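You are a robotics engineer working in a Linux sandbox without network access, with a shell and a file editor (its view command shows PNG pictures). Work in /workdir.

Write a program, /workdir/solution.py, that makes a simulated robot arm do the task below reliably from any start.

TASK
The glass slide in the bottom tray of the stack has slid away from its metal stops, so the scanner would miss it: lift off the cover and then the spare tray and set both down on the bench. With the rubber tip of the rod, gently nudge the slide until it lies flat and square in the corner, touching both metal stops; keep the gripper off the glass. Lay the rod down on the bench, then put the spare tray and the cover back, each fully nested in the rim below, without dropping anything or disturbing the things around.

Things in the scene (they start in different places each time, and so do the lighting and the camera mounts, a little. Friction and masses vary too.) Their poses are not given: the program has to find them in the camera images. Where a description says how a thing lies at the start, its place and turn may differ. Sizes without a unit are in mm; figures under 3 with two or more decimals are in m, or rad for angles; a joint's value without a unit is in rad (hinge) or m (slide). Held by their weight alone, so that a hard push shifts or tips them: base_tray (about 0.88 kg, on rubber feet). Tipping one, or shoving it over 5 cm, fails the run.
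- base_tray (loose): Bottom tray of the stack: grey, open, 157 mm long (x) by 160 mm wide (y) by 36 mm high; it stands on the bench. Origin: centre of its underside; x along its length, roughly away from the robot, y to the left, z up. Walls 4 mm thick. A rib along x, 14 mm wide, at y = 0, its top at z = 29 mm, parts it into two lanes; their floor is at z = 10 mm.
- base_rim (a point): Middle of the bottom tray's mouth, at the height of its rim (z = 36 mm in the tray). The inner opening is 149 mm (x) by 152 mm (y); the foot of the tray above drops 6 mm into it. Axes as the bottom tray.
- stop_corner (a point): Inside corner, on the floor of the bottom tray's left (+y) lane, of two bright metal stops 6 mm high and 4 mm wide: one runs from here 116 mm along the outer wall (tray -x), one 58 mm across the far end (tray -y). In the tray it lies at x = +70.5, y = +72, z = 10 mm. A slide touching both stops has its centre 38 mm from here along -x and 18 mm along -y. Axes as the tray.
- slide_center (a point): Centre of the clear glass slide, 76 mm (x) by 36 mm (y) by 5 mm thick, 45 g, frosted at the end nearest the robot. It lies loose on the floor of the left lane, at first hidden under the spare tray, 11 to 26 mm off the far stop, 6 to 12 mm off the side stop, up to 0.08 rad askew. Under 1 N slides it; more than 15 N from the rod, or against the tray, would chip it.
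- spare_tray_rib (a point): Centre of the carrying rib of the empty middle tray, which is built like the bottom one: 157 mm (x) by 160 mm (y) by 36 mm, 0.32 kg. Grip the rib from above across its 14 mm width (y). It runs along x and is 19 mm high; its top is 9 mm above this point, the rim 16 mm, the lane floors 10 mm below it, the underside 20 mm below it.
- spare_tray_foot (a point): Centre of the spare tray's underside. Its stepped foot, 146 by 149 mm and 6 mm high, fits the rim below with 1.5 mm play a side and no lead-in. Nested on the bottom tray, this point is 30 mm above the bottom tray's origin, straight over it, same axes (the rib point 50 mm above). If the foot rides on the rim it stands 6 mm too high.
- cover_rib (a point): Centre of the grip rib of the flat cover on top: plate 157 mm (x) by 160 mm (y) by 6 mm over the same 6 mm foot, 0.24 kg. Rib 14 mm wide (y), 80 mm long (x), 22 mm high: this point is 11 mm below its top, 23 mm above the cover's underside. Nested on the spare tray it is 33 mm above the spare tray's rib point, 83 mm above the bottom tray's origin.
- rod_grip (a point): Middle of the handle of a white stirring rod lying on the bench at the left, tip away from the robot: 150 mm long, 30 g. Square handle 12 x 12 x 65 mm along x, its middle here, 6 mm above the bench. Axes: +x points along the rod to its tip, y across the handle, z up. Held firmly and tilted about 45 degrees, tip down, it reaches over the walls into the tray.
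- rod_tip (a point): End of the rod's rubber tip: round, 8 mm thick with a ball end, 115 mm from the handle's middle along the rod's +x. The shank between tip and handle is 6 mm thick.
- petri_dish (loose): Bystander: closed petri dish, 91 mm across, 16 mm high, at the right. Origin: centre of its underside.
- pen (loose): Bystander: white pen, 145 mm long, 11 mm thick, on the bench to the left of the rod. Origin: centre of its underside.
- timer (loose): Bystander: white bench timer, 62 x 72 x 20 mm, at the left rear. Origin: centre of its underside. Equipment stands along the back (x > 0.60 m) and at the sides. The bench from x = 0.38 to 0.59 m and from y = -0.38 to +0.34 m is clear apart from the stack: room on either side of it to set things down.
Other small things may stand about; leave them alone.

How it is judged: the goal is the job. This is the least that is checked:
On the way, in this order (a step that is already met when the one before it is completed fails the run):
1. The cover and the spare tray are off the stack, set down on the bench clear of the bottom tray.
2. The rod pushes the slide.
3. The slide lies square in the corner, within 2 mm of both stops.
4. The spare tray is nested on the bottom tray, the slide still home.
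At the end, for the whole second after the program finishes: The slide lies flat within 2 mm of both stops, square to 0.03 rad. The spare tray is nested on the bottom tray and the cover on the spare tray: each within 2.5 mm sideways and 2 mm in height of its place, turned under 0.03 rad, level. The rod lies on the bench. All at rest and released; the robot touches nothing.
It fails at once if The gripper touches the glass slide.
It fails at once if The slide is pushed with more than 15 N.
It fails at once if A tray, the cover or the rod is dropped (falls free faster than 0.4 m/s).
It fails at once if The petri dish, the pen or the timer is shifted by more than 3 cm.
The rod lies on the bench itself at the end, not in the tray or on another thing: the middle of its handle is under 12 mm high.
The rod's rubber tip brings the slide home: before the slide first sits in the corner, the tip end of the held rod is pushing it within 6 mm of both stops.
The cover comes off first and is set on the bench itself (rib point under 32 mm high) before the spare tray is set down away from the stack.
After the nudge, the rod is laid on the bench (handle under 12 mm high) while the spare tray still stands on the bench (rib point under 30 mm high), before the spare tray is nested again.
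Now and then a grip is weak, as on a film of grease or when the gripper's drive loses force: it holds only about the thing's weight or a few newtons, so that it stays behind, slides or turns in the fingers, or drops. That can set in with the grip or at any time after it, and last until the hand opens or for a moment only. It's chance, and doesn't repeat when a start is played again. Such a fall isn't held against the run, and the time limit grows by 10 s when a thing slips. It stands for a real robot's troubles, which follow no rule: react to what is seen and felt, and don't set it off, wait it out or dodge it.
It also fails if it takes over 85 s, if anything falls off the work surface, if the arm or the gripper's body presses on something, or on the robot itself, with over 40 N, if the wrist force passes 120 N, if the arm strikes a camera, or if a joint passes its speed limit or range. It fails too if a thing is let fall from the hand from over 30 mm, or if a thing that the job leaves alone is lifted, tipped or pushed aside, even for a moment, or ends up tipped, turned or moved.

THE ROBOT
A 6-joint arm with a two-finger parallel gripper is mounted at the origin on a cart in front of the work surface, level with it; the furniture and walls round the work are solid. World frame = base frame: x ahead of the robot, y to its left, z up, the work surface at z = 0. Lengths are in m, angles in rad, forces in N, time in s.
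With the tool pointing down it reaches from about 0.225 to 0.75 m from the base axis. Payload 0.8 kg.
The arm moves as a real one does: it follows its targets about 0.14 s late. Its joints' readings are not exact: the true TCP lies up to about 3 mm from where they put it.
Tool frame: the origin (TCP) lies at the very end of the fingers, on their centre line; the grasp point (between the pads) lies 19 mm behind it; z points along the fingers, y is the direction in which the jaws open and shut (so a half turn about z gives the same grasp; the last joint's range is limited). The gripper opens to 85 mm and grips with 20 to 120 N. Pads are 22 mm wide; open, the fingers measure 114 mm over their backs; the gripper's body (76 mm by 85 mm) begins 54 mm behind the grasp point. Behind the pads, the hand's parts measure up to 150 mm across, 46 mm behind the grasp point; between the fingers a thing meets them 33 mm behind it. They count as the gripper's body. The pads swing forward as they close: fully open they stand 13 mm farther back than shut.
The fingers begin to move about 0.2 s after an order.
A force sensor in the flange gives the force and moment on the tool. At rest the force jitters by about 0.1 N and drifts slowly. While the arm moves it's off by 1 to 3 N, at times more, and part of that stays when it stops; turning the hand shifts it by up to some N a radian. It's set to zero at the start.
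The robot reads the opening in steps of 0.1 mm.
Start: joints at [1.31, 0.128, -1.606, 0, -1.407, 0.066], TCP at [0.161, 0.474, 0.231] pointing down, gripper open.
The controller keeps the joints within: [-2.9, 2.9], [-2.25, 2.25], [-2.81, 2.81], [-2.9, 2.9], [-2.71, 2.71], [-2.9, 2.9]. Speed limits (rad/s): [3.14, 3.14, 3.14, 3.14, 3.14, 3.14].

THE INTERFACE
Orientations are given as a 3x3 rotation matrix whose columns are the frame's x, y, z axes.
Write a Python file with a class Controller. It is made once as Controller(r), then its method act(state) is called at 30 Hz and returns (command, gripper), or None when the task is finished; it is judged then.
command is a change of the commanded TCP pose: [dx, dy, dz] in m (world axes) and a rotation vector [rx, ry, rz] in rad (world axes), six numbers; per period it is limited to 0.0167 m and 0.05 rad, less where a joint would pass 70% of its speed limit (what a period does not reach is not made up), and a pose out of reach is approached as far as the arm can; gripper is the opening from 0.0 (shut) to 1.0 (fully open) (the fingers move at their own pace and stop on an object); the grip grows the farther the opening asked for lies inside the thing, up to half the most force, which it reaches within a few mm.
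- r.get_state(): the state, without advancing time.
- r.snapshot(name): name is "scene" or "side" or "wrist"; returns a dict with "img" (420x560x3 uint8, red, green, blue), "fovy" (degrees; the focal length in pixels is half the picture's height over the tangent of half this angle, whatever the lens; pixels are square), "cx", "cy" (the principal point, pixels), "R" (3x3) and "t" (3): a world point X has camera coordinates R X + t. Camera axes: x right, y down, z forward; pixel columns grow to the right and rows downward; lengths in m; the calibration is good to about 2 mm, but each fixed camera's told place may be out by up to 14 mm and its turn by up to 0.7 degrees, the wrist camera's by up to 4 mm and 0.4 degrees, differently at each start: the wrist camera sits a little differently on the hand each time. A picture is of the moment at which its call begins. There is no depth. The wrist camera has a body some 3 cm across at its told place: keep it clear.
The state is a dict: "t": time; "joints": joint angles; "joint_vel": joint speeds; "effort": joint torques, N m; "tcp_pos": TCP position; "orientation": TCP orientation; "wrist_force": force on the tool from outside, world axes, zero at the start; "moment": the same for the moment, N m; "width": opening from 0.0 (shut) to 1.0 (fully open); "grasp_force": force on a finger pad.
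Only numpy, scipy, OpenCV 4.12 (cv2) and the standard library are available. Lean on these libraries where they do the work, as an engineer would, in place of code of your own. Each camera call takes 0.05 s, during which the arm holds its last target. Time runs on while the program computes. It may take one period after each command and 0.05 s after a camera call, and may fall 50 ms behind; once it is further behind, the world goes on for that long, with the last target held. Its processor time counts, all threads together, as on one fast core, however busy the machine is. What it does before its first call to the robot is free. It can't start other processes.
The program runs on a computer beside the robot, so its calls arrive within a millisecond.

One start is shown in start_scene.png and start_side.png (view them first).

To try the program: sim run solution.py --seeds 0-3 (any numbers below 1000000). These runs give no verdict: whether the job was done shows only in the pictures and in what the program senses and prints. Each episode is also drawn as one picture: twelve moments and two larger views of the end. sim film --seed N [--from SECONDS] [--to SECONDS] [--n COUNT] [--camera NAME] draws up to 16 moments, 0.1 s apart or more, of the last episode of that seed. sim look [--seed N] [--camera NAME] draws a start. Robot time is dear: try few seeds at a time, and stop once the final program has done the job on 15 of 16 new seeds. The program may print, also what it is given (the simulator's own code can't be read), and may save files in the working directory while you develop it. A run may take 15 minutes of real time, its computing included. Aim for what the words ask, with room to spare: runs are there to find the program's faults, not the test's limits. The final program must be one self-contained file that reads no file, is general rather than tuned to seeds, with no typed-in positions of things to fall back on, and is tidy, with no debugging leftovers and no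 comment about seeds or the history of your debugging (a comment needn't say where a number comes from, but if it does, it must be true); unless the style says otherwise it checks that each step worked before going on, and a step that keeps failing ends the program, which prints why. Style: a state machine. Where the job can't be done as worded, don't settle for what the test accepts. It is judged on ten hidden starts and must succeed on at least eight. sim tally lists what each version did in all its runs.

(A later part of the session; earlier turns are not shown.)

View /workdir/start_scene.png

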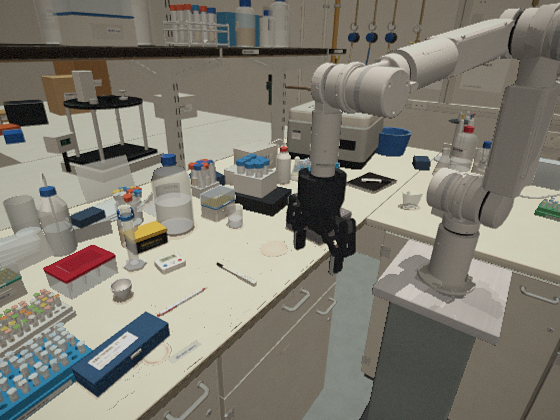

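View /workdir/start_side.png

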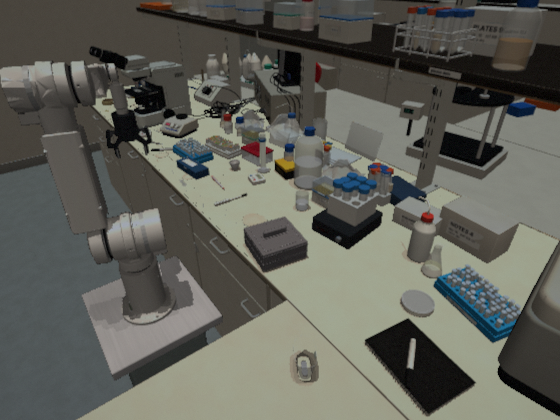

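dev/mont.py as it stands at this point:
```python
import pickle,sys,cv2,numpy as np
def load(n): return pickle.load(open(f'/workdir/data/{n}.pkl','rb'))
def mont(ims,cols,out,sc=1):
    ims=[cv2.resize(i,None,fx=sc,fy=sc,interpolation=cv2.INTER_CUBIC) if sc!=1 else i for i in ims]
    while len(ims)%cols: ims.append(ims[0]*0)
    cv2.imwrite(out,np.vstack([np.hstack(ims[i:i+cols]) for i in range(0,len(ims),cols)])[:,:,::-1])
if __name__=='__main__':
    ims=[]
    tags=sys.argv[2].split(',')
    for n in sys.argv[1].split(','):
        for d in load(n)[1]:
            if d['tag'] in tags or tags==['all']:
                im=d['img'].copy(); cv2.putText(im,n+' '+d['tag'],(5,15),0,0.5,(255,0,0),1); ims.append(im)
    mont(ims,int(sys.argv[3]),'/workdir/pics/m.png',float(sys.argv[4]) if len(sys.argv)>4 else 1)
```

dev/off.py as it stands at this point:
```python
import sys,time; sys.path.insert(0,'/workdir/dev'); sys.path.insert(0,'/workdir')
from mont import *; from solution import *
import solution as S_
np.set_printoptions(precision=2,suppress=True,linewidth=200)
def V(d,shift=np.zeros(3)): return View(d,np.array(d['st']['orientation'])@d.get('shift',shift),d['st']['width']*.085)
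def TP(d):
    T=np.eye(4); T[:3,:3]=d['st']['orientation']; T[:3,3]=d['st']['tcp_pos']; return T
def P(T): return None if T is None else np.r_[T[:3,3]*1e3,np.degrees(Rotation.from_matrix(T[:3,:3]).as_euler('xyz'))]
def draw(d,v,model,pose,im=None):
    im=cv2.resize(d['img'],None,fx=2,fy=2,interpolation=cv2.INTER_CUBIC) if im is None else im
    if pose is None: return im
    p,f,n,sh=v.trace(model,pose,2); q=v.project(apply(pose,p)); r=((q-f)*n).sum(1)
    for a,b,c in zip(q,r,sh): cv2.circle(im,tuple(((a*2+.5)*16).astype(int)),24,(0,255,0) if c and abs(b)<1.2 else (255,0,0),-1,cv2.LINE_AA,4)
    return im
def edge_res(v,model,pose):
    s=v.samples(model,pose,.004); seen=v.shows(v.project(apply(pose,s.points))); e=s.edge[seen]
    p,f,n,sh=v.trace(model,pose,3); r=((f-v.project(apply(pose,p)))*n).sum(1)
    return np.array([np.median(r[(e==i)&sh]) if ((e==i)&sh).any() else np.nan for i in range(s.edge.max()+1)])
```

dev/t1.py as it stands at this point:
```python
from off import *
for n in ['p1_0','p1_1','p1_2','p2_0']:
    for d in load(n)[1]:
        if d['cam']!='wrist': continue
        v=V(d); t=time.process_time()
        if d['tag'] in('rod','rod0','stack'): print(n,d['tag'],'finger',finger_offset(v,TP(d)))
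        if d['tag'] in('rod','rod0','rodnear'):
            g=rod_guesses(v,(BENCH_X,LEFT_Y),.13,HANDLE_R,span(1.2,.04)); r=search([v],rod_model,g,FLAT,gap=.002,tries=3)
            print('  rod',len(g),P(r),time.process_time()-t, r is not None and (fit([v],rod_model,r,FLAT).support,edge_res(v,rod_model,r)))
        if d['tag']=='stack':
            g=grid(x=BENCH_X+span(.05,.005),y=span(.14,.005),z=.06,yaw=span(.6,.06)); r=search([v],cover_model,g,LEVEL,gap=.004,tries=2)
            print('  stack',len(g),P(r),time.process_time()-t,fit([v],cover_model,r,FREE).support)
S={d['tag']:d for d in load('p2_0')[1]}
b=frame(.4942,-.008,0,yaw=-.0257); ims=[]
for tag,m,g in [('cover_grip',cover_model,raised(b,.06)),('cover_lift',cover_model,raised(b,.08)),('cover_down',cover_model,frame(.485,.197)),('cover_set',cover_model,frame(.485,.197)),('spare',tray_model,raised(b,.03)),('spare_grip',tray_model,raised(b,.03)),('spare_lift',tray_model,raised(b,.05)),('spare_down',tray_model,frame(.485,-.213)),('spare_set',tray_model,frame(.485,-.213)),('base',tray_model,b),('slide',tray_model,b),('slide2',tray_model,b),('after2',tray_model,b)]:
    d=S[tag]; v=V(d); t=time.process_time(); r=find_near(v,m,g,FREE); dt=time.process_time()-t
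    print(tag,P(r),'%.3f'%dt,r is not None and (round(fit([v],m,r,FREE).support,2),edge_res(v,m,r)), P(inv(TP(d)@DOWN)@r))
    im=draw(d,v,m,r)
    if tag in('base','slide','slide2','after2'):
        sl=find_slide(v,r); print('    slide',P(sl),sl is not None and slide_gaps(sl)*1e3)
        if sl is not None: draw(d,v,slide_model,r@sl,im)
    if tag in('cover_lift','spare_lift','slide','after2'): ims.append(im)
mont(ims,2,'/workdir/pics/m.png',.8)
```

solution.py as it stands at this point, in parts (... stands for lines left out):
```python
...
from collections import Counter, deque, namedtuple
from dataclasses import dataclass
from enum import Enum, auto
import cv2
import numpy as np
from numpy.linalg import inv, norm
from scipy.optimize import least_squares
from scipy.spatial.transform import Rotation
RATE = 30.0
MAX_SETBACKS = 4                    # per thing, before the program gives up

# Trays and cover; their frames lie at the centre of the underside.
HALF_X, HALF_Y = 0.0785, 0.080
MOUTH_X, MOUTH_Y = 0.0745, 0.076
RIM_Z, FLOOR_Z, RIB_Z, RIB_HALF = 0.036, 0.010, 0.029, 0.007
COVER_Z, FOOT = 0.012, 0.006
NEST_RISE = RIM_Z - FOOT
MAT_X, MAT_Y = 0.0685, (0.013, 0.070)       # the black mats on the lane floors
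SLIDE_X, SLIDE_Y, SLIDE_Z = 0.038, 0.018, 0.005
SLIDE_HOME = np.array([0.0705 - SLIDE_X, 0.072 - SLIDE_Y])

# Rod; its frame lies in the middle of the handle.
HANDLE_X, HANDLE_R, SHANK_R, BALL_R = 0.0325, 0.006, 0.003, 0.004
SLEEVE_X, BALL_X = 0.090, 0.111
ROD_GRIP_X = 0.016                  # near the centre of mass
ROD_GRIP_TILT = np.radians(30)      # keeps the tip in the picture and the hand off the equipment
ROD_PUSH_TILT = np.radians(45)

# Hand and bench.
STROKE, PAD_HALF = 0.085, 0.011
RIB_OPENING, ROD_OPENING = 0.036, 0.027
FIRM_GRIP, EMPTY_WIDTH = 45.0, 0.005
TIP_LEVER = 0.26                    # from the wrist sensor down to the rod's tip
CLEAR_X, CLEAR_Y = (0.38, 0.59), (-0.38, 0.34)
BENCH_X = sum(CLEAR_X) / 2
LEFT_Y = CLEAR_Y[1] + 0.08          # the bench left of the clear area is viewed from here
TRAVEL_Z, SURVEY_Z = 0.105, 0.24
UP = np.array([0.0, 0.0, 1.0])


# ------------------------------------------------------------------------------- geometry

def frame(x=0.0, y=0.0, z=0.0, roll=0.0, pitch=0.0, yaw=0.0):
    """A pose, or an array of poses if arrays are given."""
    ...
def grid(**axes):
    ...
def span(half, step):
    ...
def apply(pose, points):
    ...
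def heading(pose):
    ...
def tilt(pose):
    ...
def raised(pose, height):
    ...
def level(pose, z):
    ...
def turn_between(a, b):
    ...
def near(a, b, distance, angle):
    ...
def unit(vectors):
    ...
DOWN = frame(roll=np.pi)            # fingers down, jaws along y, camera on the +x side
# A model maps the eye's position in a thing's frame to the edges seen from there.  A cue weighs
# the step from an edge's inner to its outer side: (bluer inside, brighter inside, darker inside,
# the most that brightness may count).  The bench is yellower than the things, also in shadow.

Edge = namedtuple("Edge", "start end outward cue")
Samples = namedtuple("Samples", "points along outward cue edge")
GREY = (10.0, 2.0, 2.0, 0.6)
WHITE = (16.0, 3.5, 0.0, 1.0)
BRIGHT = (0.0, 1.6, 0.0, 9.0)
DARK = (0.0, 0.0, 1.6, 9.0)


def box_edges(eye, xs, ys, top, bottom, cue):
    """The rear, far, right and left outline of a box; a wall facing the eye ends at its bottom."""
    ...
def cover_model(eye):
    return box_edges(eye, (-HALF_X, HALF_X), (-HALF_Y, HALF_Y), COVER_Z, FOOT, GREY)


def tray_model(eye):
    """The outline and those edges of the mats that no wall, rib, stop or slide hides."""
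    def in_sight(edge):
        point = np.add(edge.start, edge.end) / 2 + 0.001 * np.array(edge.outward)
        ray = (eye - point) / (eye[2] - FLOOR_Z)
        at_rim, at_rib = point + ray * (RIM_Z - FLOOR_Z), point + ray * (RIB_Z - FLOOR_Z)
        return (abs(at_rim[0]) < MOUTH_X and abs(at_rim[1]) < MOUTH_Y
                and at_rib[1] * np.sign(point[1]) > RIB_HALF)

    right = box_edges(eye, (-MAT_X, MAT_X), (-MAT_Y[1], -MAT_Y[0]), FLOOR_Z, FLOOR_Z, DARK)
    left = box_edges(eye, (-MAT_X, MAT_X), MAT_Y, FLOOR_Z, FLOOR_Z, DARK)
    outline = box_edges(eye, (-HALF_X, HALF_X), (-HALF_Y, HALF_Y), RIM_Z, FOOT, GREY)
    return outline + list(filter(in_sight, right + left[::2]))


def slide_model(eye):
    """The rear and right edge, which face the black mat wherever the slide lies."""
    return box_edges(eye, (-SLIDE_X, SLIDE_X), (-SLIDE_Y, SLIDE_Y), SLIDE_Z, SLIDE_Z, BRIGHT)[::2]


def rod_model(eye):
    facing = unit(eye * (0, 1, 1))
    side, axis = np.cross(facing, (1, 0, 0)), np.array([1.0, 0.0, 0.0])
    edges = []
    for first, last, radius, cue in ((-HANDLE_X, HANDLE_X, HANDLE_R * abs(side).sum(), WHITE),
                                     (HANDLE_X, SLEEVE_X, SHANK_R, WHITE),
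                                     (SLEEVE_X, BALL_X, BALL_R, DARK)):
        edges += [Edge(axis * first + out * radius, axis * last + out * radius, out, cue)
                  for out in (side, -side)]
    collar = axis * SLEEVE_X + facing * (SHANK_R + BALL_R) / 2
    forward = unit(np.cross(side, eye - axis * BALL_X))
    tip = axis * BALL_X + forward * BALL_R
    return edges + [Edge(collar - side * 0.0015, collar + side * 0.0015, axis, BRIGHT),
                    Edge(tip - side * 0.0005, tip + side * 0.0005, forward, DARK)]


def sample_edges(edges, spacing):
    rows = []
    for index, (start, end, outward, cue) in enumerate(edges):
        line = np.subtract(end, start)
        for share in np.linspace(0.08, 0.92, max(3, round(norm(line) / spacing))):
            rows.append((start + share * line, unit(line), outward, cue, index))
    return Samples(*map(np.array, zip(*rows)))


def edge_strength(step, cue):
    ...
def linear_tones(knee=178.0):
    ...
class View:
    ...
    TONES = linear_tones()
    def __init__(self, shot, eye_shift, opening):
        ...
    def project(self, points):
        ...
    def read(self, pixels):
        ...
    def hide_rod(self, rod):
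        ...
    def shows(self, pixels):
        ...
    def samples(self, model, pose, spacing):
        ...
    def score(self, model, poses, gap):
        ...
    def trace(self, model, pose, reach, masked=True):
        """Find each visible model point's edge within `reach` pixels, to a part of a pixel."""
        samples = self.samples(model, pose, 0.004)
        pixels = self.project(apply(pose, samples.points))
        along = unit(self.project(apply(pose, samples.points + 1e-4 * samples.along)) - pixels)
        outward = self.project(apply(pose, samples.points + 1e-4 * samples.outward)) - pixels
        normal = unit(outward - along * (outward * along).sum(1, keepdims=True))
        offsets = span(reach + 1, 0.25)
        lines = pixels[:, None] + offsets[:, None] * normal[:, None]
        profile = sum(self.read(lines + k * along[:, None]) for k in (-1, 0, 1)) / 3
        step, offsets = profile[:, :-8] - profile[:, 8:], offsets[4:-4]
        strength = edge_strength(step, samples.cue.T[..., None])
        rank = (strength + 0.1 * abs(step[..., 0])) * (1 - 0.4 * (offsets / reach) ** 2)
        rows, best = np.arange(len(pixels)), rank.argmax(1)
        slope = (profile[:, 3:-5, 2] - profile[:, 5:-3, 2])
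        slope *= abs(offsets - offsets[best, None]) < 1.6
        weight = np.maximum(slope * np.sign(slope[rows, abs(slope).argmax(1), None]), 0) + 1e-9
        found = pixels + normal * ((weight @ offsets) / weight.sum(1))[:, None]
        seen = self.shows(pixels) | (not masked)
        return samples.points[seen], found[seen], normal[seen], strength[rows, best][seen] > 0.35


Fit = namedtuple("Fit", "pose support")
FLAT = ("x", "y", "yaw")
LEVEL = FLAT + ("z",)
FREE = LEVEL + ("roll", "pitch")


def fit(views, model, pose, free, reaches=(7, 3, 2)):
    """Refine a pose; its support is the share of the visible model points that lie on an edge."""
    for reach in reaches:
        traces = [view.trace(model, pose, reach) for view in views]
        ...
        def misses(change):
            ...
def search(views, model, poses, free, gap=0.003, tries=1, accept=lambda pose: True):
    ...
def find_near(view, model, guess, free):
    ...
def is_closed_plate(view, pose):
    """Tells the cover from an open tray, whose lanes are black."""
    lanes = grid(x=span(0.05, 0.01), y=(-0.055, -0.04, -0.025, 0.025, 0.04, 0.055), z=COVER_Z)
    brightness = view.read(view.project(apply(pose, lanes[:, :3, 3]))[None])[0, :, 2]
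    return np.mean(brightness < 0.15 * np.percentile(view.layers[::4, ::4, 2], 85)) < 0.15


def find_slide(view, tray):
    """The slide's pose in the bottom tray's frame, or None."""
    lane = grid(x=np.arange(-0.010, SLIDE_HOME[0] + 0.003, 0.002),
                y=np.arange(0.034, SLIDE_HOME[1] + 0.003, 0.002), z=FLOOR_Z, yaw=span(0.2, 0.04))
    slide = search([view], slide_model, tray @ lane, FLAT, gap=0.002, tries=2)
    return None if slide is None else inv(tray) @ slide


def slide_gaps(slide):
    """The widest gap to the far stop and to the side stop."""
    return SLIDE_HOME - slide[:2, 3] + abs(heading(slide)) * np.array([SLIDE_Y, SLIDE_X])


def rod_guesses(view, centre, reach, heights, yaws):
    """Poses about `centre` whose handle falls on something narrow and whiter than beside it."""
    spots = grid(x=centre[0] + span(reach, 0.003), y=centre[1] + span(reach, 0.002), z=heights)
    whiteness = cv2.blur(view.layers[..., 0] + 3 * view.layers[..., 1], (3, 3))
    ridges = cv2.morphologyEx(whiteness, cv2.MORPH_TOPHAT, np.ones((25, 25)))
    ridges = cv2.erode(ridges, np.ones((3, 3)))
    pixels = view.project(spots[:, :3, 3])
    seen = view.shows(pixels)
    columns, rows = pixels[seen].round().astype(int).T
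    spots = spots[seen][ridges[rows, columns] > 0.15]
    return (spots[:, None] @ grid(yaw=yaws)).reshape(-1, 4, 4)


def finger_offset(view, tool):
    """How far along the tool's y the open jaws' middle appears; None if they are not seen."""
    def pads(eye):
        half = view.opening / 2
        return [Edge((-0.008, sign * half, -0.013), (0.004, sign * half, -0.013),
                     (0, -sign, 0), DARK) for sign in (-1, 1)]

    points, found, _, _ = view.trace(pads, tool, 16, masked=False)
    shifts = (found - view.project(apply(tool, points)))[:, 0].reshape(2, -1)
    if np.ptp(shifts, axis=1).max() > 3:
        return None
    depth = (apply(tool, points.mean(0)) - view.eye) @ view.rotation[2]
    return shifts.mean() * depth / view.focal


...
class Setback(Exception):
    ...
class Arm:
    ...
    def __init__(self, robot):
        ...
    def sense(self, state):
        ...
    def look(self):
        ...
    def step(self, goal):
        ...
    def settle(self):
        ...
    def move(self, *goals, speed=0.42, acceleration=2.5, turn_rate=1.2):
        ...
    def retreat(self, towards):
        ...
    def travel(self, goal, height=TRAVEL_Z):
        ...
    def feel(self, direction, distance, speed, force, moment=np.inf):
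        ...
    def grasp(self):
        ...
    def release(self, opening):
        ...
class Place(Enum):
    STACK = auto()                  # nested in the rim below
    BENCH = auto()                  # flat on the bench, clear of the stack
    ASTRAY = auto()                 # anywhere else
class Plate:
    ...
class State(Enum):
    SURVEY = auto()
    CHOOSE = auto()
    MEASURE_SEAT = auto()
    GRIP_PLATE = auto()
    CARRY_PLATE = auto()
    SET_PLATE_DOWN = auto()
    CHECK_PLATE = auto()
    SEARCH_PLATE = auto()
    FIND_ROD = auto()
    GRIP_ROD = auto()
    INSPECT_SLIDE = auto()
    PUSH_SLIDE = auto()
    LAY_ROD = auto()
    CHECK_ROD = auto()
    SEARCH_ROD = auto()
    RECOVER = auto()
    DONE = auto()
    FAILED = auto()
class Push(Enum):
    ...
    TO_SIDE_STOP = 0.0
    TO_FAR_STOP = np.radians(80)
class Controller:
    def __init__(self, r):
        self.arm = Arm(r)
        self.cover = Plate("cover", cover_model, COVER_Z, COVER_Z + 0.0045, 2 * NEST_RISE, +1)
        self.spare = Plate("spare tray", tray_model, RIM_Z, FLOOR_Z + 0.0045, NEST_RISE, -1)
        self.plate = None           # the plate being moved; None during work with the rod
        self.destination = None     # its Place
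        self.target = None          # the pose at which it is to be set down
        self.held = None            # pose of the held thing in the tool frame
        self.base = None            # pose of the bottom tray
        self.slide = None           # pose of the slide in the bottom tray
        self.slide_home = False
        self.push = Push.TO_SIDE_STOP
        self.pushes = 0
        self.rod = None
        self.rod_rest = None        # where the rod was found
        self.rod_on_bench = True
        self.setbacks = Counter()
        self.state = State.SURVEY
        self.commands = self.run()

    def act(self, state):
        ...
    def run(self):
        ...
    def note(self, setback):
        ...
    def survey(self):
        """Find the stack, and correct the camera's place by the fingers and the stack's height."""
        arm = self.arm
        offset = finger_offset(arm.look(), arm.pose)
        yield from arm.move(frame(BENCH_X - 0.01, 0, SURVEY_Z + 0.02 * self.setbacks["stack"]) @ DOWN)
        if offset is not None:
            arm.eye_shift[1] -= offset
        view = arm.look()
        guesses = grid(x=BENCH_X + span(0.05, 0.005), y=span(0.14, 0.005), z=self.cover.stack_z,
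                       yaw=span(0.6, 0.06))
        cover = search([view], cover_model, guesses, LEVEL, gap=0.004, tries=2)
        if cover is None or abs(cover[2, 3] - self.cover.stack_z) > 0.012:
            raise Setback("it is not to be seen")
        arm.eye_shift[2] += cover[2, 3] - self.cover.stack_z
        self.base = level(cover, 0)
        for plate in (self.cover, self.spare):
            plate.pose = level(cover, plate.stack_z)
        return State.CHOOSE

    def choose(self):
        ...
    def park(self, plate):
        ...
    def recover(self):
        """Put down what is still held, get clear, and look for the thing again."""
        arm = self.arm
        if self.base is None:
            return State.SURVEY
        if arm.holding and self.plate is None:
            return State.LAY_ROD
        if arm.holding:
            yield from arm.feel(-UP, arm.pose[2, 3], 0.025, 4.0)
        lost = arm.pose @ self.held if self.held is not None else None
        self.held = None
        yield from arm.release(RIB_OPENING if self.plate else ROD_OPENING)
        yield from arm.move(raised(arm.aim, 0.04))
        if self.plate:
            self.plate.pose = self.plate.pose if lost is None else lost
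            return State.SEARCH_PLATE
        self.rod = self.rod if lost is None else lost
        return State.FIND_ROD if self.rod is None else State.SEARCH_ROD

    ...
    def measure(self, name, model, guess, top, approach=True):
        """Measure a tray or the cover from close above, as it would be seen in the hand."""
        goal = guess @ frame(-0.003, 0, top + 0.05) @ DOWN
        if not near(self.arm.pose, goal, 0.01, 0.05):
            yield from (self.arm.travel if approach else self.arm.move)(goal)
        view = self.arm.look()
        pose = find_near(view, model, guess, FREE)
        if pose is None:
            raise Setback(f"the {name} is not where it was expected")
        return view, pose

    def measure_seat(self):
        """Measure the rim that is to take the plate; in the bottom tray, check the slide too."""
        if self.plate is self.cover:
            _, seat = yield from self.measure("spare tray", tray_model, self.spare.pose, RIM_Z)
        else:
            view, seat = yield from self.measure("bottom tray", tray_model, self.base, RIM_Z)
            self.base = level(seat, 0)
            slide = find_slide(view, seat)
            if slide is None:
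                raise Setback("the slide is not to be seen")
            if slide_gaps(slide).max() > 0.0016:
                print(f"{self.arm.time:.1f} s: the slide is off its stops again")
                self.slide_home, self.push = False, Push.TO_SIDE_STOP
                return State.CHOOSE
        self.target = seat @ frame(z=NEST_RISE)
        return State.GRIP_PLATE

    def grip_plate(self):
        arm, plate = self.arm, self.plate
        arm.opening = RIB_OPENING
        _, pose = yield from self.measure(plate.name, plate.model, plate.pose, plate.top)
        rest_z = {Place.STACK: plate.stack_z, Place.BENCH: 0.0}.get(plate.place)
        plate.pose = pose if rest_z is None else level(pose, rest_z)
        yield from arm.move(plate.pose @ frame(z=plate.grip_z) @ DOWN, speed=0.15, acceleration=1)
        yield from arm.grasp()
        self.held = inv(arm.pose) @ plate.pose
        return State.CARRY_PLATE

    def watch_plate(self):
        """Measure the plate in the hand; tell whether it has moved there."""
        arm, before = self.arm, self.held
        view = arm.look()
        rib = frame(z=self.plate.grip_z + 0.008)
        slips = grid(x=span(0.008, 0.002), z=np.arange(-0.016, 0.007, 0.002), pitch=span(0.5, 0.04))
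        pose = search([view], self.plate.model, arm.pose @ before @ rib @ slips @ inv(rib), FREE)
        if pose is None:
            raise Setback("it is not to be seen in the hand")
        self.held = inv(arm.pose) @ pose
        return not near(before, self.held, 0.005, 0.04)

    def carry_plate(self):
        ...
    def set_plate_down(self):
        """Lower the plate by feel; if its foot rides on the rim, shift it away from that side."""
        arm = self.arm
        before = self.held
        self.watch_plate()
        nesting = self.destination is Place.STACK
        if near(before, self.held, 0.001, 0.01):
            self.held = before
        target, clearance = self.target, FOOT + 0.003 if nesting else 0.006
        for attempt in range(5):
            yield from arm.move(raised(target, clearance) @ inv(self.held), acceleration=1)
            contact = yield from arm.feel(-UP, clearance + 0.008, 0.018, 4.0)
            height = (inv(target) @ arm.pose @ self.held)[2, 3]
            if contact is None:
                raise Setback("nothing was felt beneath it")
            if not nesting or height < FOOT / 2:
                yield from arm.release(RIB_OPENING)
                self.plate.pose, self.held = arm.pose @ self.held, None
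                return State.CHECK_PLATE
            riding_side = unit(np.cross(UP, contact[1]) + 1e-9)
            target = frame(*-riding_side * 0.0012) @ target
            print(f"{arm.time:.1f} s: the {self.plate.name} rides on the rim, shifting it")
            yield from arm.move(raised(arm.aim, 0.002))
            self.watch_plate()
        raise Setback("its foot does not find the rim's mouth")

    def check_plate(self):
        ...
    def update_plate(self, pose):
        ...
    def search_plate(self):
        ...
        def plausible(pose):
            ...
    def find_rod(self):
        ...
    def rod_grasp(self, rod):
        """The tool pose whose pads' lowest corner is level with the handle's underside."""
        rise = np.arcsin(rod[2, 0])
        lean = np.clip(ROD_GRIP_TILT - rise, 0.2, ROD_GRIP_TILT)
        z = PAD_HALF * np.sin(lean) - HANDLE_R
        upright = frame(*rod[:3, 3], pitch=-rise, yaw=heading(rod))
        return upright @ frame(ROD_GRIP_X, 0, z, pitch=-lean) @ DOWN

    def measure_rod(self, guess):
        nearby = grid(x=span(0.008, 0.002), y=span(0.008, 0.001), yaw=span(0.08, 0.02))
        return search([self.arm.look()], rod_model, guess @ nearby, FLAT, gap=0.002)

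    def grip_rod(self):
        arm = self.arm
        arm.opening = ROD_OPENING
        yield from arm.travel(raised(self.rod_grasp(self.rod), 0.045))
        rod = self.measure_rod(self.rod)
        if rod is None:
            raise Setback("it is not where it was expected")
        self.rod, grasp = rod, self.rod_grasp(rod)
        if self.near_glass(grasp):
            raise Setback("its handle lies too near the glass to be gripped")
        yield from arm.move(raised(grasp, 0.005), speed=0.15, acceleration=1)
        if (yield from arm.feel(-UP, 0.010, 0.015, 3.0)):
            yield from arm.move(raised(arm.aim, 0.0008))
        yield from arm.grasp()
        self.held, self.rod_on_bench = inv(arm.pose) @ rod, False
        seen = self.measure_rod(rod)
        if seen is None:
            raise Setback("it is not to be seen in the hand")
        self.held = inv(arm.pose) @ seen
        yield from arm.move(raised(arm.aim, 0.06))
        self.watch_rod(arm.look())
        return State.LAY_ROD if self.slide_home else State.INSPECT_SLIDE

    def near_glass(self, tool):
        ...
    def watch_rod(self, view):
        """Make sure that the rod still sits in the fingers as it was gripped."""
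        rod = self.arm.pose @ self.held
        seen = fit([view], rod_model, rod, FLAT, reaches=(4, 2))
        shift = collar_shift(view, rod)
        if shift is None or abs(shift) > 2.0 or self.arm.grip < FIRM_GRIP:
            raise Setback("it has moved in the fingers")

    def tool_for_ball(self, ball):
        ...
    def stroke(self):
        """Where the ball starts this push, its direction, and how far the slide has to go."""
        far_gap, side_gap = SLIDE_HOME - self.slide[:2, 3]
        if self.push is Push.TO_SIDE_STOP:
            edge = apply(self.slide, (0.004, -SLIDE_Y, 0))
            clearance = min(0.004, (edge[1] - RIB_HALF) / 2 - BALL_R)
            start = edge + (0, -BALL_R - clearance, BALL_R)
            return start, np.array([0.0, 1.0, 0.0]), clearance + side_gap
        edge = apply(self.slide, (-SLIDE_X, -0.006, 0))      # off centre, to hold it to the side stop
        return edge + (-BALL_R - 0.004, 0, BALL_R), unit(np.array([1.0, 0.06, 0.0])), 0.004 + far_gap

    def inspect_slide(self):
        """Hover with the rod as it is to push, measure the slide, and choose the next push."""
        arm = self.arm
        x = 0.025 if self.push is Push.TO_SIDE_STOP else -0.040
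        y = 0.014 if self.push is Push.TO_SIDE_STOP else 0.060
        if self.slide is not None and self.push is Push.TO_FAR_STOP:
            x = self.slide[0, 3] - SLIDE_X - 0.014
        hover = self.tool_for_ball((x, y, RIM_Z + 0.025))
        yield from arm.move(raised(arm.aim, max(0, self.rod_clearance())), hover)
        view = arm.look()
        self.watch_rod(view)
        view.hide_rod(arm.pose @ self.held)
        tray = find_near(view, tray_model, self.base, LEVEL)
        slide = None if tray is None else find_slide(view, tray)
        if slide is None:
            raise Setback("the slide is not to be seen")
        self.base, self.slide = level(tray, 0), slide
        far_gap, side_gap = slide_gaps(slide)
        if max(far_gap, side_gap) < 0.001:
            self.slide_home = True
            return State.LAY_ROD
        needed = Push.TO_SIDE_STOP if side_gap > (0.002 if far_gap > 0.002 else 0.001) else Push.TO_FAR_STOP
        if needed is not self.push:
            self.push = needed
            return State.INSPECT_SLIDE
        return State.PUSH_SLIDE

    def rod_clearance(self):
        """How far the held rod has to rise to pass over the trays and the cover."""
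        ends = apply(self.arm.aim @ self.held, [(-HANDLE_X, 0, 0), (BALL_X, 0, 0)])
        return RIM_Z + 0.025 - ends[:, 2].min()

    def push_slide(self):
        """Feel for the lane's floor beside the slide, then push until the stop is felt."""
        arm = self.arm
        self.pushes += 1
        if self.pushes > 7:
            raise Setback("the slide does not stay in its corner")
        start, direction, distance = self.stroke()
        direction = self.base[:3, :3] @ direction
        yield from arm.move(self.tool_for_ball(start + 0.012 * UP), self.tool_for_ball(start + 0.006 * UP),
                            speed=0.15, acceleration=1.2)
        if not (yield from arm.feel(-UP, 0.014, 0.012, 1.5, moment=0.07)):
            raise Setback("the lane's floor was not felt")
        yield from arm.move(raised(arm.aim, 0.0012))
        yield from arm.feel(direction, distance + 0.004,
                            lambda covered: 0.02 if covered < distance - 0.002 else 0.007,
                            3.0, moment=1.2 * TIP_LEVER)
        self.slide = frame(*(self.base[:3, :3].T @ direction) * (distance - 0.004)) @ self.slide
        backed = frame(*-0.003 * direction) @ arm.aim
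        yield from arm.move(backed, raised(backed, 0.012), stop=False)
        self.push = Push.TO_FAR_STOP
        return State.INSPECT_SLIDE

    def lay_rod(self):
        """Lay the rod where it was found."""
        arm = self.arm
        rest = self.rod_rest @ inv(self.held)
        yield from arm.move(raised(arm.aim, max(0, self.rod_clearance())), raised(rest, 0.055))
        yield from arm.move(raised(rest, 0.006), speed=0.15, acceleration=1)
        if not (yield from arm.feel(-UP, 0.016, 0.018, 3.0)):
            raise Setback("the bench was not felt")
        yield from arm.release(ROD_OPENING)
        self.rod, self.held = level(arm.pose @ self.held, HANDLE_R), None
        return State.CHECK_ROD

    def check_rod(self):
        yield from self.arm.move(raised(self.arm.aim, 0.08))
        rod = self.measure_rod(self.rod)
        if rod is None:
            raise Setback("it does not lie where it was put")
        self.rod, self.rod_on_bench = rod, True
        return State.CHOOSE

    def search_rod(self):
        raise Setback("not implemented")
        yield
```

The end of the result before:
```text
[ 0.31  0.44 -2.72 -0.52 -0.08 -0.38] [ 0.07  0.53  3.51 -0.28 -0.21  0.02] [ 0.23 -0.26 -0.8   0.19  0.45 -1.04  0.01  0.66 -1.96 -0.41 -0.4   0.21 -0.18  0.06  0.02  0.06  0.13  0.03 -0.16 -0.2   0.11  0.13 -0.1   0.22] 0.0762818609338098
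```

```bash
cd /workdir; cat > dev/patch1.py <<'E'
s=open('/workdir/solution.py').read()
def R(a,b,n=1):
    global s
    assert s.count(a)>=1,a
    s=s.replace(a,b)
R("MAT_X, MAT_Y = 0.0685, (0.013, 0.070)       # the black mats on the lane floors",
  "MAT_X, MAT_Y = 0.068, (0.013, 0.0696)       # the black mats on the lane floors\nROUNDING = 0.0026                   # the rims are rounded: their outline lies this far below the top\nBEAD = 0.0004                       # a tray's rim stands this proud of its walls")
R("HANDLE_X, HANDLE_R, SHANK_R, BALL_R = 0.0325, 0.006, 0.003, 0.004\nSLEEVE_X, BALL_X = 0.090, 0.111","HANDLE_R, SHANK_R, BALL_R = 0.006, 0.003, 0.004\nBUTT_X, SHANK_X, SLEEVE_X, BALL_X = -0.035, 0.030, 0.0895, 0.111")
R("ROD_GRIP_X = 0.016 ","ROD_GRIP_X = 0.015 ")
R("ROD_PUSH_TILT = np.radians(45)","ROD_PUSH_TILT = np.radians(45)\nMAX_LEAN = np.radians(48)           # of the hand, with the fingertips on the bench")
R("WHITE = (16.0, 3.5, 0.0, 1.0)","WHITE = (16.0, 3.0, 0.0, 0.7)")
R("(-HALF_Y, HALF_Y), COVER_Z, FOOT, GREY)","(-HALF_Y, HALF_Y), COVER_Z - ROUNDING, FOOT, GREY)")
R("    outline = box_edges(eye, (-HALF_X, HALF_X), (-HALF_Y, HALF_Y), RIM_Z, FOOT, GREY)","    x, y = HALF_X + BEAD, HALF_Y + BEAD\n    outline = box_edges(eye, (-x, x), (-y, y), RIM_Z - ROUNDING, FOOT, GREY)")
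a=s.index("def rod_model"); b=s.index("def sample_edges")
s=s[:a]+'''def collar_model(eye):
    """The step from the rod's white shank to its black tip, which shows on any background."""
    facing = unit(eye * (0, 1, 1))
    collar, across = AHEAD * SLEEVE_X + facing * SHANK_R, np.cross(facing, AHEAD) * SHANK_R / 2
    return [Edge(collar - across, collar + across, AHEAD, BRIGHT)]


def rod_model(eye):
    side = np.cross(unit(eye * (0, 1, 1)), AHEAD)
    edges = collar_model(eye)
    for first, last, radius, cue in ((BUTT_X, SHANK_X, HANDLE_R * abs(side).sum(), WHITE),
                                     (SHANK_X, SLEEVE_X, SHANK_R, WHITE),
                                     (SLEEVE_X, BALL_X, BALL_R, DARK)):
        edges += [Edge(AHEAD * first + out * radius, AHEAD * last + out * radius, out, cue)
                  for out in (side, -side)]
    forward = unit(np.cross(side, AHEAD * BALL_X - eye))
    forward *= np.sign(forward[0])
    tip = AHEAD * BALL_X + forward * BALL_R
    return edges + [Edge(tip - side * 0.0005, tip + side * 0.0005, forward, DARK)]


'''+s[b:]
R("UP = np.array([0.0, 0.0, 1.0])","AHEAD, LEFT, UP = np.eye(3)")
R("""        slope = (profile[:, 3:-5, 2] - profile[:, 5:-3, 2])
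""","""        by_tint = (samples.cue == WHITE).all(1) & (step[rows, best, 1] > 0.04)   # shading misleads
        slope = (profile[:, 3:-5] - profile[:, 5:-3])[rows, :, np.where(by_tint, 1, 2)]
""")
R('''FREE = LEVEL + ("roll", "pitch")''','''PITCHED = LEVEL + ("pitch",)        # roll does not show from close above
FREE = PITCHED + ("roll",)''')
R("pose = find_near(view, model, guess, FREE)","pose = find_near(view, model, guess, PITCHED)")
R("before @ rib @ slips @ inv(rib), FREE)","before @ rib @ slips @ inv(rib), PITCHED)")
R("""        yield from arm.move(plate.pose @ frame(z=plate.grip_z) @ DOWN, speed=0.15, acceleration=1)
        yield from arm.grasp()
        self.held = inv(arm.pose) @ plate.pose
""","""        grasp = frame(z=plate.grip_z) @ DOWN
        yield from arm.move(plate.pose @ grasp, speed=0.15, acceleration=1)
        yield from arm.grasp()
        self.held = inv(grasp)
""")
R("riding_side = unit(np.cross(UP, contact[1]) + 1e-9)","force, moment = contact\n            riding_side = unit(np.cross(UP, moment + FOOT_LEVER * np.cross(UP, force)) + 1e-9)")
R("TIP_LEVER = 0.26                    # from the wrist sensor down to the rod's tip","TIP_LEVER, FOOT_LEVER = 0.26, 0.21  # from the wrist sensor down to the rod's tip, a tray's foot")
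R("""        if pose is None:
            raise Setback("it is not to be found")
""","""        if pose is None:
            raise Setback("it is not to be found")
        if tilt(pose) < 0.05:
            pose = level(pose, pose[2, 3])
""")
a=s.index("def rod_guesses"); b=s.index("def finger_offset")
s=s[:a]+'''def spot_rod(view, centre, height, yaws):
    """Find the rod about a point, trying the places that are narrow and whiter than beside them."""
    whiteness = cv2.blur(view.layers[..., 0] + 3 * view.layers[..., 1], (3, 3))
    ridges = cv2.morphologyEx(whiteness, cv2.MORPH_TOPHAT, np.ones((25, 25)))
    ridges = cv2.erode(ridges, np.ones((3, 3)))
    spots = grid(x=centre[0] + span(0.13, 0.0025), y=centre[1] + span(0.13, 0.0025), z=height)
    pixels = view.project(spots[:, :3, 3])
    seen = view.shows(pixels)
    columns, rows = pixels[seen].round().astype(int).T
    spots = spots[seen][ridges[rows, columns] > 0.1]
    if len(spots) == 0:
        return None

    def has_black_tip(rod):
        pixels = view.project(apply(rod, np.outer(SLEEVE_X + np.array([-0.005, 0.005, 0.02]), AHEAD)))
        shank, *tip = view.read(pixels[None])[0, :, 0]
        return view.shows(pixels).all() and shank - max(tip) > 0.5

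    return search([view], rod_model, (spots[:, None] @ grid(yaw=yaws)).reshape(-1, 4, 4), FLAT,
                  gap=0.002, tries=4, accept=has_black_tip)


def triangulate_rod(first, second, rod):
    """Add height and pitch to a rod found in the first view, by sliding its ends along their rays."""
    heights = np.meshgrid(*[np.arange(0.002, 0.062, 0.002)] * 2)
    butt, collar = (first.eye + np.outer((first.eye[2] - z) / (first.eye - end)[2], end - first.eye)
                    for z, end in zip(heights, apply(rod, np.outer((BUTT_X, SLEEVE_X), AHEAD))))
    x, y, z = unit(collar - butt).T
    poses = frame(*collar.T, pitch=-np.arcsin(z), yaw=np.arctan2(y, x)) @ frame(-SLEEVE_X)
    return search([first, second], rod_model, poses, PITCHED, gap=0.002, tries=2)


def collar_offset(view, rod):
    """How many pixels the rod's collar lies beyond its expected place; infinite if not seen."""
    points, found, normal, sharp = view.trace(collar_model, rod, 6)
    offsets = ((found - view.project(apply(rod, points))) * normal).sum(1)
    return np.median(offsets) if len(sharp) and sharp.all() else np.inf


'''+s[b:]
R("""        view = arm.look()
        guesses = rod_guesses(view, (BENCH_X, LEFT_Y), 0.13, HANDLE_R, span(1.2, 0.04))
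        rod = search([view], rod_model, guesses, FLAT, gap=0.002, tries=3) if len(guesses) else None
""","""        rod = spot_rod(arm.look(), (BENCH_X, LEFT_Y), HANDLE_R, span(1.2, 0.04))
""")
R("""    def measure_rod(self, guess):
        nearby = grid(x=span(0.008, 0.002), y=span(0.008, 0.001), yaw=span(0.08, 0.02))
        return search([self.arm.look()], rod_model, guess @ nearby, FLAT, gap=0.002)

""","")
R("def spot_rod(",'''def measure_rod(view, guess):
    nearby = grid(x=span(0.008, 0.002), y=span(0.008, 0.001), yaw=span(0.08, 0.02))
    return search([view], rod_model, guess @ nearby, FLAT, gap=0.002)


def spot_rod(''')
R("rod = self.measure_rod(self.rod)","rod = measure_rod(self.arm.look(), self.rod)")
R("""        seen = self.measure_rod(rod)
""","""        view = arm.look()
        seen = measure_rod(view, rod)
""")
R("""        self.held = inv(arm.pose) @ seen
""","""        self.held, self.collar = inv(arm.pose) @ seen, collar_offset(view, seen)
""")
R("        self.rod_on_bench = True\n        self.setbacks","        self.rod_on_bench = True\n        self.collar = 0.0           # the collar's offset in the picture when the rod was gripped\n        self.setbacks")
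R("""        rod = self.arm.pose @ self.held
        seen = fit([view], rod_model, rod, FLAT, reaches=(4, 2))
        shift = collar_shift(view, rod)
        if shift is None or abs(shift) > 2.0 or self.arm.grip < FIRM_GRIP:
""","""        shift = collar_offset(view, self.arm.pose @ self.held) - self.collar
        if not abs(shift) < 1.6 or self.arm.grip < FIRM_GRIP:
""")
R("""        x = 0.025 if self.push is Push.TO_SIDE_STOP else -0.040
        y = 0.014 if self.push is Push.TO_SIDE_STOP else 0.060
        if self.slide is not None and self.push is Push.TO_FAR_STOP:
            x = self.slide[0, 3] - SLIDE_X - 0.014
        hover = self.tool_for_ball((x, y, RIM_Z + 0.025))
        yield from arm.move(raised(arm.aim, max(0, self.rod_clearance())), hover)
""","""        if self.push is Push.TO_SIDE_STOP:
            x, y = 0.02, 0.004
        else:
            x, y = self.slide[0, 3] - SLIDE_X - 0.014, SLIDE_HOME[1] + 0.006
        yield from self.carry_rod(self.tool_for_ball((x, y, ROD_TRAVEL_Z)))
""")
R("TRAVEL_Z, SURVEY_Z = 0.105, 0.24","TRAVEL_Z, ROD_TRAVEL_Z, SURVEY_Z = 0.105, 0.06, 0.24")
a=s.index("    def rod_clearance"); b=s.index("    def push_slide")
s=s[:a]+'''    def carry_rod(self, goal):
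        """Lift the held rod enough to pass over the trays and the cover, and go to a tool pose."""
        arm = self.arm
        rise = ROD_TRAVEL_Z - apply(arm.aim @ self.held, np.outer((BUTT_X, BALL_X), AHEAD))[:, 2].min()
        yield from arm.move(*[raised(arm.aim, rise)] if rise > 0.005 else [], goal)

'''+s[b:]
R("self.tool_for_ball(start + 0.012 * UP), self.tool_for_ball(start + 0.006 * UP),","self.tool_for_ball(start + 0.034 * UP), self.tool_for_ball(start + 0.005 * UP),")
R("""        backed = frame(*-0.003 * direction) @ arm.aim
        yield from arm.move(backed, raised(backed, 0.012), stop=False)
""","""        yield from arm.feel(-direction, 0.002, 0.015, np.inf)
""")
R("""        if arm.holding and self.plate is None:
            return State.LAY_ROD
""","""        if arm.holding and self.plate is None:
            self.refind_held_rod()
            return State.LAY_ROD
""")
a=s.index("    def lay_rod"); b=s.index("    def check_rod")
s=s[:a]+'''    def refind_held_rod(self):
        """Measure a rod that has turned or slid between the pads."""
        arm = self.arm
        slips = grid(x=span(0.012, 0.002), z=span(0.006, 0.003), pitch=np.arange(-0.6, 1.3, 0.02))
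        poses = arm.pose @ self.held @ frame(ROD_GRIP_X) @ slips @ frame(-ROD_GRIP_X)
        rod = search([arm.look()], rod_model, poses, ("x", "y", "yaw"), gap=0.0015, tries=2)
        if rod is not None:
            self.held = inv(arm.pose) @ rod

    def lay_rod(self):
        """Lay the rod where it was found; one that hangs tip down is swung level on its tip."""
        arm = self.arm
        droop = max(0.0, np.arctan2(self.held[2, 0], self.held[0, 0]) - MAX_LEAN)
        rest = self.rod_rest @ frame(BALL_X, pitch=droop) @ frame(-BALL_X) @ inv(self.held)
        rest = raised(rest, max(0.0, -apply(rest, np.outer((-PAD_HALF, PAD_HALF), AHEAD))[:, 2].min()))
        yield from self.carry_rod(raised(rest, ROD_TRAVEL_Z))
        yield from arm.move(raised(rest, 0.006), speed=0.15, acceleration=1)
        if droop > 0:
            self.held = self.held @ frame(ROD_GRIP_X, pitch=-droop) @ frame(-ROD_GRIP_X)
            yield from arm.move(raised(self.rod_rest, 0.005) @ inv(self.held), speed=0.08)
        if not (yield from arm.feel(-UP, 0.02, 0.018, 3.0)):
            raise Setback("the bench was not felt")
        yield from arm.release(ROD_OPENING)
        self.rod, self.held = level(arm.pose @ self.held, HANDLE_R), None
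        return State.CHECK_ROD

'''+s[b:]
a=s.index("    def search_rod")
s=s[:a]+'''    def search_rod(self):
        """Find a rod that got away, from two sides, since it may lie on a tray or lean on one."""
        arm = self.arm
        x, y, _ = apply(self.rod, ROD_GRIP_X * AHEAD)
        yield from arm.travel(frame(x, y, SURVEY_Z - 0.03, pitch=-0.2) @ DOWN, 0.13)
        first = arm.look()
        rod = spot_rod(first, (x, y), RIM_Z / 2, heading(self.rod) + span(np.pi, 0.05))
        if rod is None:
            raise Setback("it is not to be found")
        across = rod[:3, 1] * np.copysign(0.07, rod[:3, 1] @ (rod[:3, 3] - first.eye))
        yield from arm.move(frame(*across * 1.3) @ arm.aim)
        rod = triangulate_rod(first, arm.look(), rod)
        if rod is None:
            raise Setback("its height is not to be made out")
        flat = rod[2, 3] < HANDLE_R + 0.004 and abs(rod[2, 0]) < 0.06
        self.rod = level(rod, HANDLE_R) if flat else rod
        self.rod_on_bench = flat and near(self.rod, self.rod_rest, 0.05, np.pi)
        return State.CHOOSE
'''
open('/workdir/solution.py','w').write(s)
E
python3 dev/patch1.py
cat > dev/harness.py <<'E'

# ---- development harness (not part of the solution) ----
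import pickle as _pk, os as _os
_Ctl=Controller
def _P(T): return np.round(np.r_[T[:3,3]*1e3,np.degrees(Rotation.from_matrix(T[:3,:3]).as_euler('xyz'))],1).tolist()
class _Robot:
    def __init__(s,r): s.r=r; s.shots=[]; s.c=None
    def get_state(s): return s.r.get_state()
    def snapshot(s,n):
        st=s.r.get_state(); d=s.r.snapshot(n)
        s.shots.append(dict(d,st=st,cam=n,tag='%s@%.1f'%(s.c.state.name,st['t']),shift=s.c.arm.eye_shift.copy(),held=s.c.held,base=s.c.base,rod=s.c.rod,plate=s.c.plate and s.c.plate.pose)); return d
_log=[]
for _n in ('find_near','find_slide','measure_rod','spot_rod','collar_offset','finger_offset','triangulate_rod','search'):
    def _w(f,n):
        def g(*a,**k):
            r=f(*a,**k); _log.append((n,_P(r) if isinstance(r,np.ndarray) else r)); return r
        return g
    globals()[_n]=_w(globals()[_n],_n)
class Controller(_Ctl):
    def __init__(s,r):
        s.rb=_Robot(r); s.rb.c=s; s.log=[]; s.ev=[]; s.last=None; s.name='r%d'%int.from_bytes(_os.urandom(2),'big'); print('LOG',s.name); s.weak=False; s.saved=0
        super().__init__(s.rb)
    def save(s): _pk.dump((s.log,s.rb.shots,s.ev),open(f'/workdir/data/{s.name}.pkl','wb'))
    def act(s,st):
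        out=super().act(st)
        s.log.append(dict(st,cp=s.arm.aim[:3,3].copy(),state=s.state.name))
        for e in _log: s.ev.append((round(st['t'],2),)+e)
        _log.clear()
        if s.state is not s.last: s.ev.append((round(st['t'],2),'STATE',s.state.name)); s.last=s.state
        w=s.arm.holding and st['grasp_force']<45
        if w!=s.weak: s.weak=w; print('  [dev] grip',round(st['grasp_force']),'t',round(st['t'],2),s.state.name)
        if out is None:
            print('  [dev] slide gaps',None if s.slide is None else np.round(slide_gaps(s.slide)*1e3,2),'pushes',s.pushes); s.save()
        return out
E
cat > dev/ev.py <<'E'
import sys; sys.path.insert(0,'/workdir/dev')
from mont import *
for n in sys.argv[1].split(','):
    print(n); ev=load(n)[2]
    for i,e in enumerate(ev):
        if e[1]=='search' and i+1<len(ev) and ev[i+1][0]==e[0] and ev[i+1][1] in('find_near','find_slide','measure_rod','spot_rod','triangulate_rod'): continue
        print(*e)
E
cat > dev/go.sh <<'E'
#!/bin/bash
cd /workdir; cat solution.py dev/harness.py $2 > dev/run.py; sim run dev/run.py --seeds $1
E
chmod +x dev/go.sh
cd dev; cat > t1.py <<'E'
from off import *
for n in ['p1_0','p1_1','p1_2','p2_0']:
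    for d in load(n)[1]:
        if d['cam']!='wrist': continue
        v=V(d); t=time.process_time()
        if d['tag'] in('rod','rod0','rodnear','rodgrip'):
            r=spot_rod(v,(BENCH_X,LEFT_Y),HANDLE_R,span(1.2,.04))
            print(n,d['tag'],P(r),round(time.process_time()-t,2), r is not None and (round(fit([v],rod_model,r,FLAT).support,2),edge_res(v,rod_model,r)))
S={d['tag']:d for d in load('p2_0')[1]}
r=measure_rod(V(S['rodgrip']),frame(.465,.427,.006,yaw=.4)); print(P(r)); held=inv(TP(S['rodgrip']))@r
for t in ['rodgrip','rodlift','over','floor','pushed','after','after2']: print(t,collar_offset(V(S[t]),TP(S[t])@held))
b=frame(.4942,-.008,0,yaw=-.0257); ims=[]
for tag,m,g in [('stack',cover_model,raised(b,.06)),('cover_grip',cover_model,raised(b,.06)),('cover_lift',cover_model,raised(b,.08)),('cover_down',cover_model,frame(.485,.197)),('cover_set',cover_model,frame(.485,.197)),('spare',tray_model,raised(b,.03)),('spare_grip',tray_model,raised(b,.03)),('spare_lift',tray_model,raised(b,.05)),('spare_down',tray_model,frame(.485,-.213)),('spare_set',tray_model,frame(.485,-.213)),('base',tray_model,b),('slide',tray_model,b),('slide2',tray_model,b),('after2',tray_model,b)]:
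    d=S[tag]; v=V(d); t=time.process_time(); r=find_near(v,m,g,PITCHED); dt=time.process_time()-t
    print(tag,P(r),'%.3f'%dt,r is not None and (round(fit([v],m,r,PITCHED).support,2),edge_res(v,m,r)), P(inv(TP(d)@DOWN)@r))
    if tag in('base','slide','slide2','after2'):
        sl=find_slide(v,r); print('    slide',P(sl),sl is not None and slide_gaps(sl)*1e3)
E
OMP_NUM_THREADS=1 python3 t1.py
```

```text
p1_0 rod [436.36 372.54   6.     0.     0.    -0.32] 0.08 (np.float64(1.0), array([-0.29, -0.53, -0.35, -0.36, -0.17,  0.79,  0.05,  0.28]))
p1_0 rod0 [437.28 374.6    6.     0.     0.    -0.24] 0.1 (np.float64(0.97), array([-0.48, -0.52, -0.51, -0.15, -0.2 ,  0.73,  0.08,  0.26]))
p1_1 rod [504.9  389.54   6.     0.     0.     0.52] 0.09 (np.float64(1.0), array([-0.19, -0.43, -0.51, -0.05, -0.1 , -0.14,  0.  ,  0.16]))
p1_1 rod0 None 0.11 False
p1_2 rod [465.09 426.41   6.     0.     0.    23.1 ] 0.12 (np.float64(1.0), array([ 0.05, -0.28, -0.43, -1.02, -0.23,  0.03, -0.04,   nan]))
p1_2 rod0 [463.16 429.1    6.     0.     0.    22.96] 0.11 (np.float64(1.0), array([-0.31, -0.  , -0.03, -0.66, -0.06,  0.14, -0.12,  0.28]))
p2_0 rod [463.97 427.92   6.     0.     0.    22.89] 0.17 (np.float64(1.0), array([-0.06, -0.2 , -0.26, -0.48, -0.1 ,  0.12, -0.1 ,  0.08]))
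p2_0 rodnear None 0.07 False
p2_0 rodgrip None 0.06 False
[466.25 425.5    6.     0.     0.    23.05]
rodgrip -0.5070886500619023
rodlift -0.460981559720554
over -0.2553440786459924
floor 0.40686820696895454
pushed -0.5878728467327018
after -0.2489946864203124
after2 -0.25520394159274207
stack [494.59  -7.87  62.24  -0.     1.06  -1.37] 0.022 (np.float64(0.9), array([ 0.03,  0.02, -0.02, -0.06])) [  24.14   -8.38 -188.71    0.02    1.17   -1.42]
cover_grip [494.99  -8.69  62.66   0.    -0.21  -1.46] 0.020 (np.float64(0.99), array([  nan, -0.03, -0.01, -0.01])) [  0.5   -1.08 -14.31  -0.03  -0.11   0.02]
cover_lift [494.29  -8.84  82.1   -0.    -0.2   -1.57] 0.021 (np.float64(0.99), array([  nan, -0.02, -0.01, -0.  ])) [  0.09  -1.09 -14.35  -0.01  -0.14  -0.09]
cover_down [485.05 196.17   2.36  -0.    -0.24  -0.11] 0.020 (np.float64(1.0), array([  nan, -0.02,  0.01, -0.  ])) [ -0.19  -1.03 -14.34   0.01  -0.15  -0.12]
cover_set [484.98 195.     2.37  -0.    -0.56  -0.08] 0.018 (np.float64(0.9), array([  nan, -0.05, -0.04,  0.01])) [  -0.19   -2.05 -188.1     0.01   -0.47   -0.08]
spare [494.52  -7.98  33.77   0.    -0.18  -1.61] 0.029 (np.float64(0.96), array([  nan,  0.02,  0.01,  0.03,  0.02, -0.09,  0.05,  0.11, -0.07,  0.11])) [  10.05   -0.13 -156.94    0.     -0.11   -0.15]
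spare_grip [494.6   -8.48  32.57   0.    -0.13  -1.44] 0.031 (np.float64(1.0), array([  nan,  0.03,  0.17, -0.15,   nan, -0.1 , -0.04,  0.79,   nan, -0.3 ])) [  0.17  -1.06 -12.42  -0.06  -0.04   0.03]
spare_lift [494.31  -8.68  52.25  -0.    -0.14  -1.62] 0.031 (np.float64(0.92), array([  nan,  0.04,  0.04, -2.25,   nan, -0.07, -0.04,  0.41,   nan,  0.18])) [  0.2   -0.91 -12.16  -0.01  -0.08  -0.14]
spare_down [ 485.19 -213.74    2.49   -0.     -0.13   -0.17] 0.030 (np.float64(1.0), array([  nan,  0.02,  0.07, -0.07,   nan, -0.08,  0.  ,  0.62,   nan, -0.06])) [ -0.02  -1.01 -14.44  -0.    -0.07  -0.18]
spare_set [ 484.94 -214.37    3.82    0.     -0.23   -0.23] 0.028 (np.float64(0.95), array([  nan,  0.01, -0.05,  0.02,  0.1 , -0.12,  0.03,  0.07, -0.14,  0.11])) [  -0.14   -1.84 -186.55   -0.01   -0.16   -0.25]
base [494.8   -7.73   3.82   0.    -0.3   -1.47] 0.027 (np.float64(0.95), array([  nan, -0.01, -0.03,  0.05,  0.03, -0.08,  0.05,  0.11, -0.07,  0.11])) [  10.24    0.36 -166.93    0.     -0.23    0.02]
    slide [ 8.83 42.37 10.    0.    0.   -0.5 ] [23.82 11.97]
slide [494.72  -6.98   3.57  -0.    -0.25  -1.44] 0.028 (np.float64(1.0), array([  nan,  0.02, -0.08,  0.  ,  0.21,  0.01,  0.15,  0.16,   nan,  0.13])) [ 10.2  -38.73 -97.55   0.02  -0.15   0.04]
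    slide [ 8.91 42.54 10.    0.    0.   -0.51] [23.75 11.8 ]
slide2 [494.45  -6.78   2.66   0.    -0.39  -1.46] 0.029 (np.float64(1.0), array([  nan,  0.02, -0.05, -0.03,   nan, -0.06,  0.04,  0.14,   nan,  0.14])) [  -1.14  -39.04 -102.8    -0.01   16.88    0.04]
    slide [ 8.78 42.53 10.    0.    0.   -0.46] [23.86 11.78]
after2 [494.99  -7.54   4.91  -0.     0.05  -1.47] 0.026 (np.float64(0.97), array([ 0.02,   nan, -0.15,  0.02,  0.05,   nan,  0.09,  0.14, -0.08,  0.13])) [  81.12  -38.06 -124.32    0.01  -15.11   -0.03]
    slide [32.83 42.2  10.    0.    0.   -0.08] [-0.31 11.85]
```

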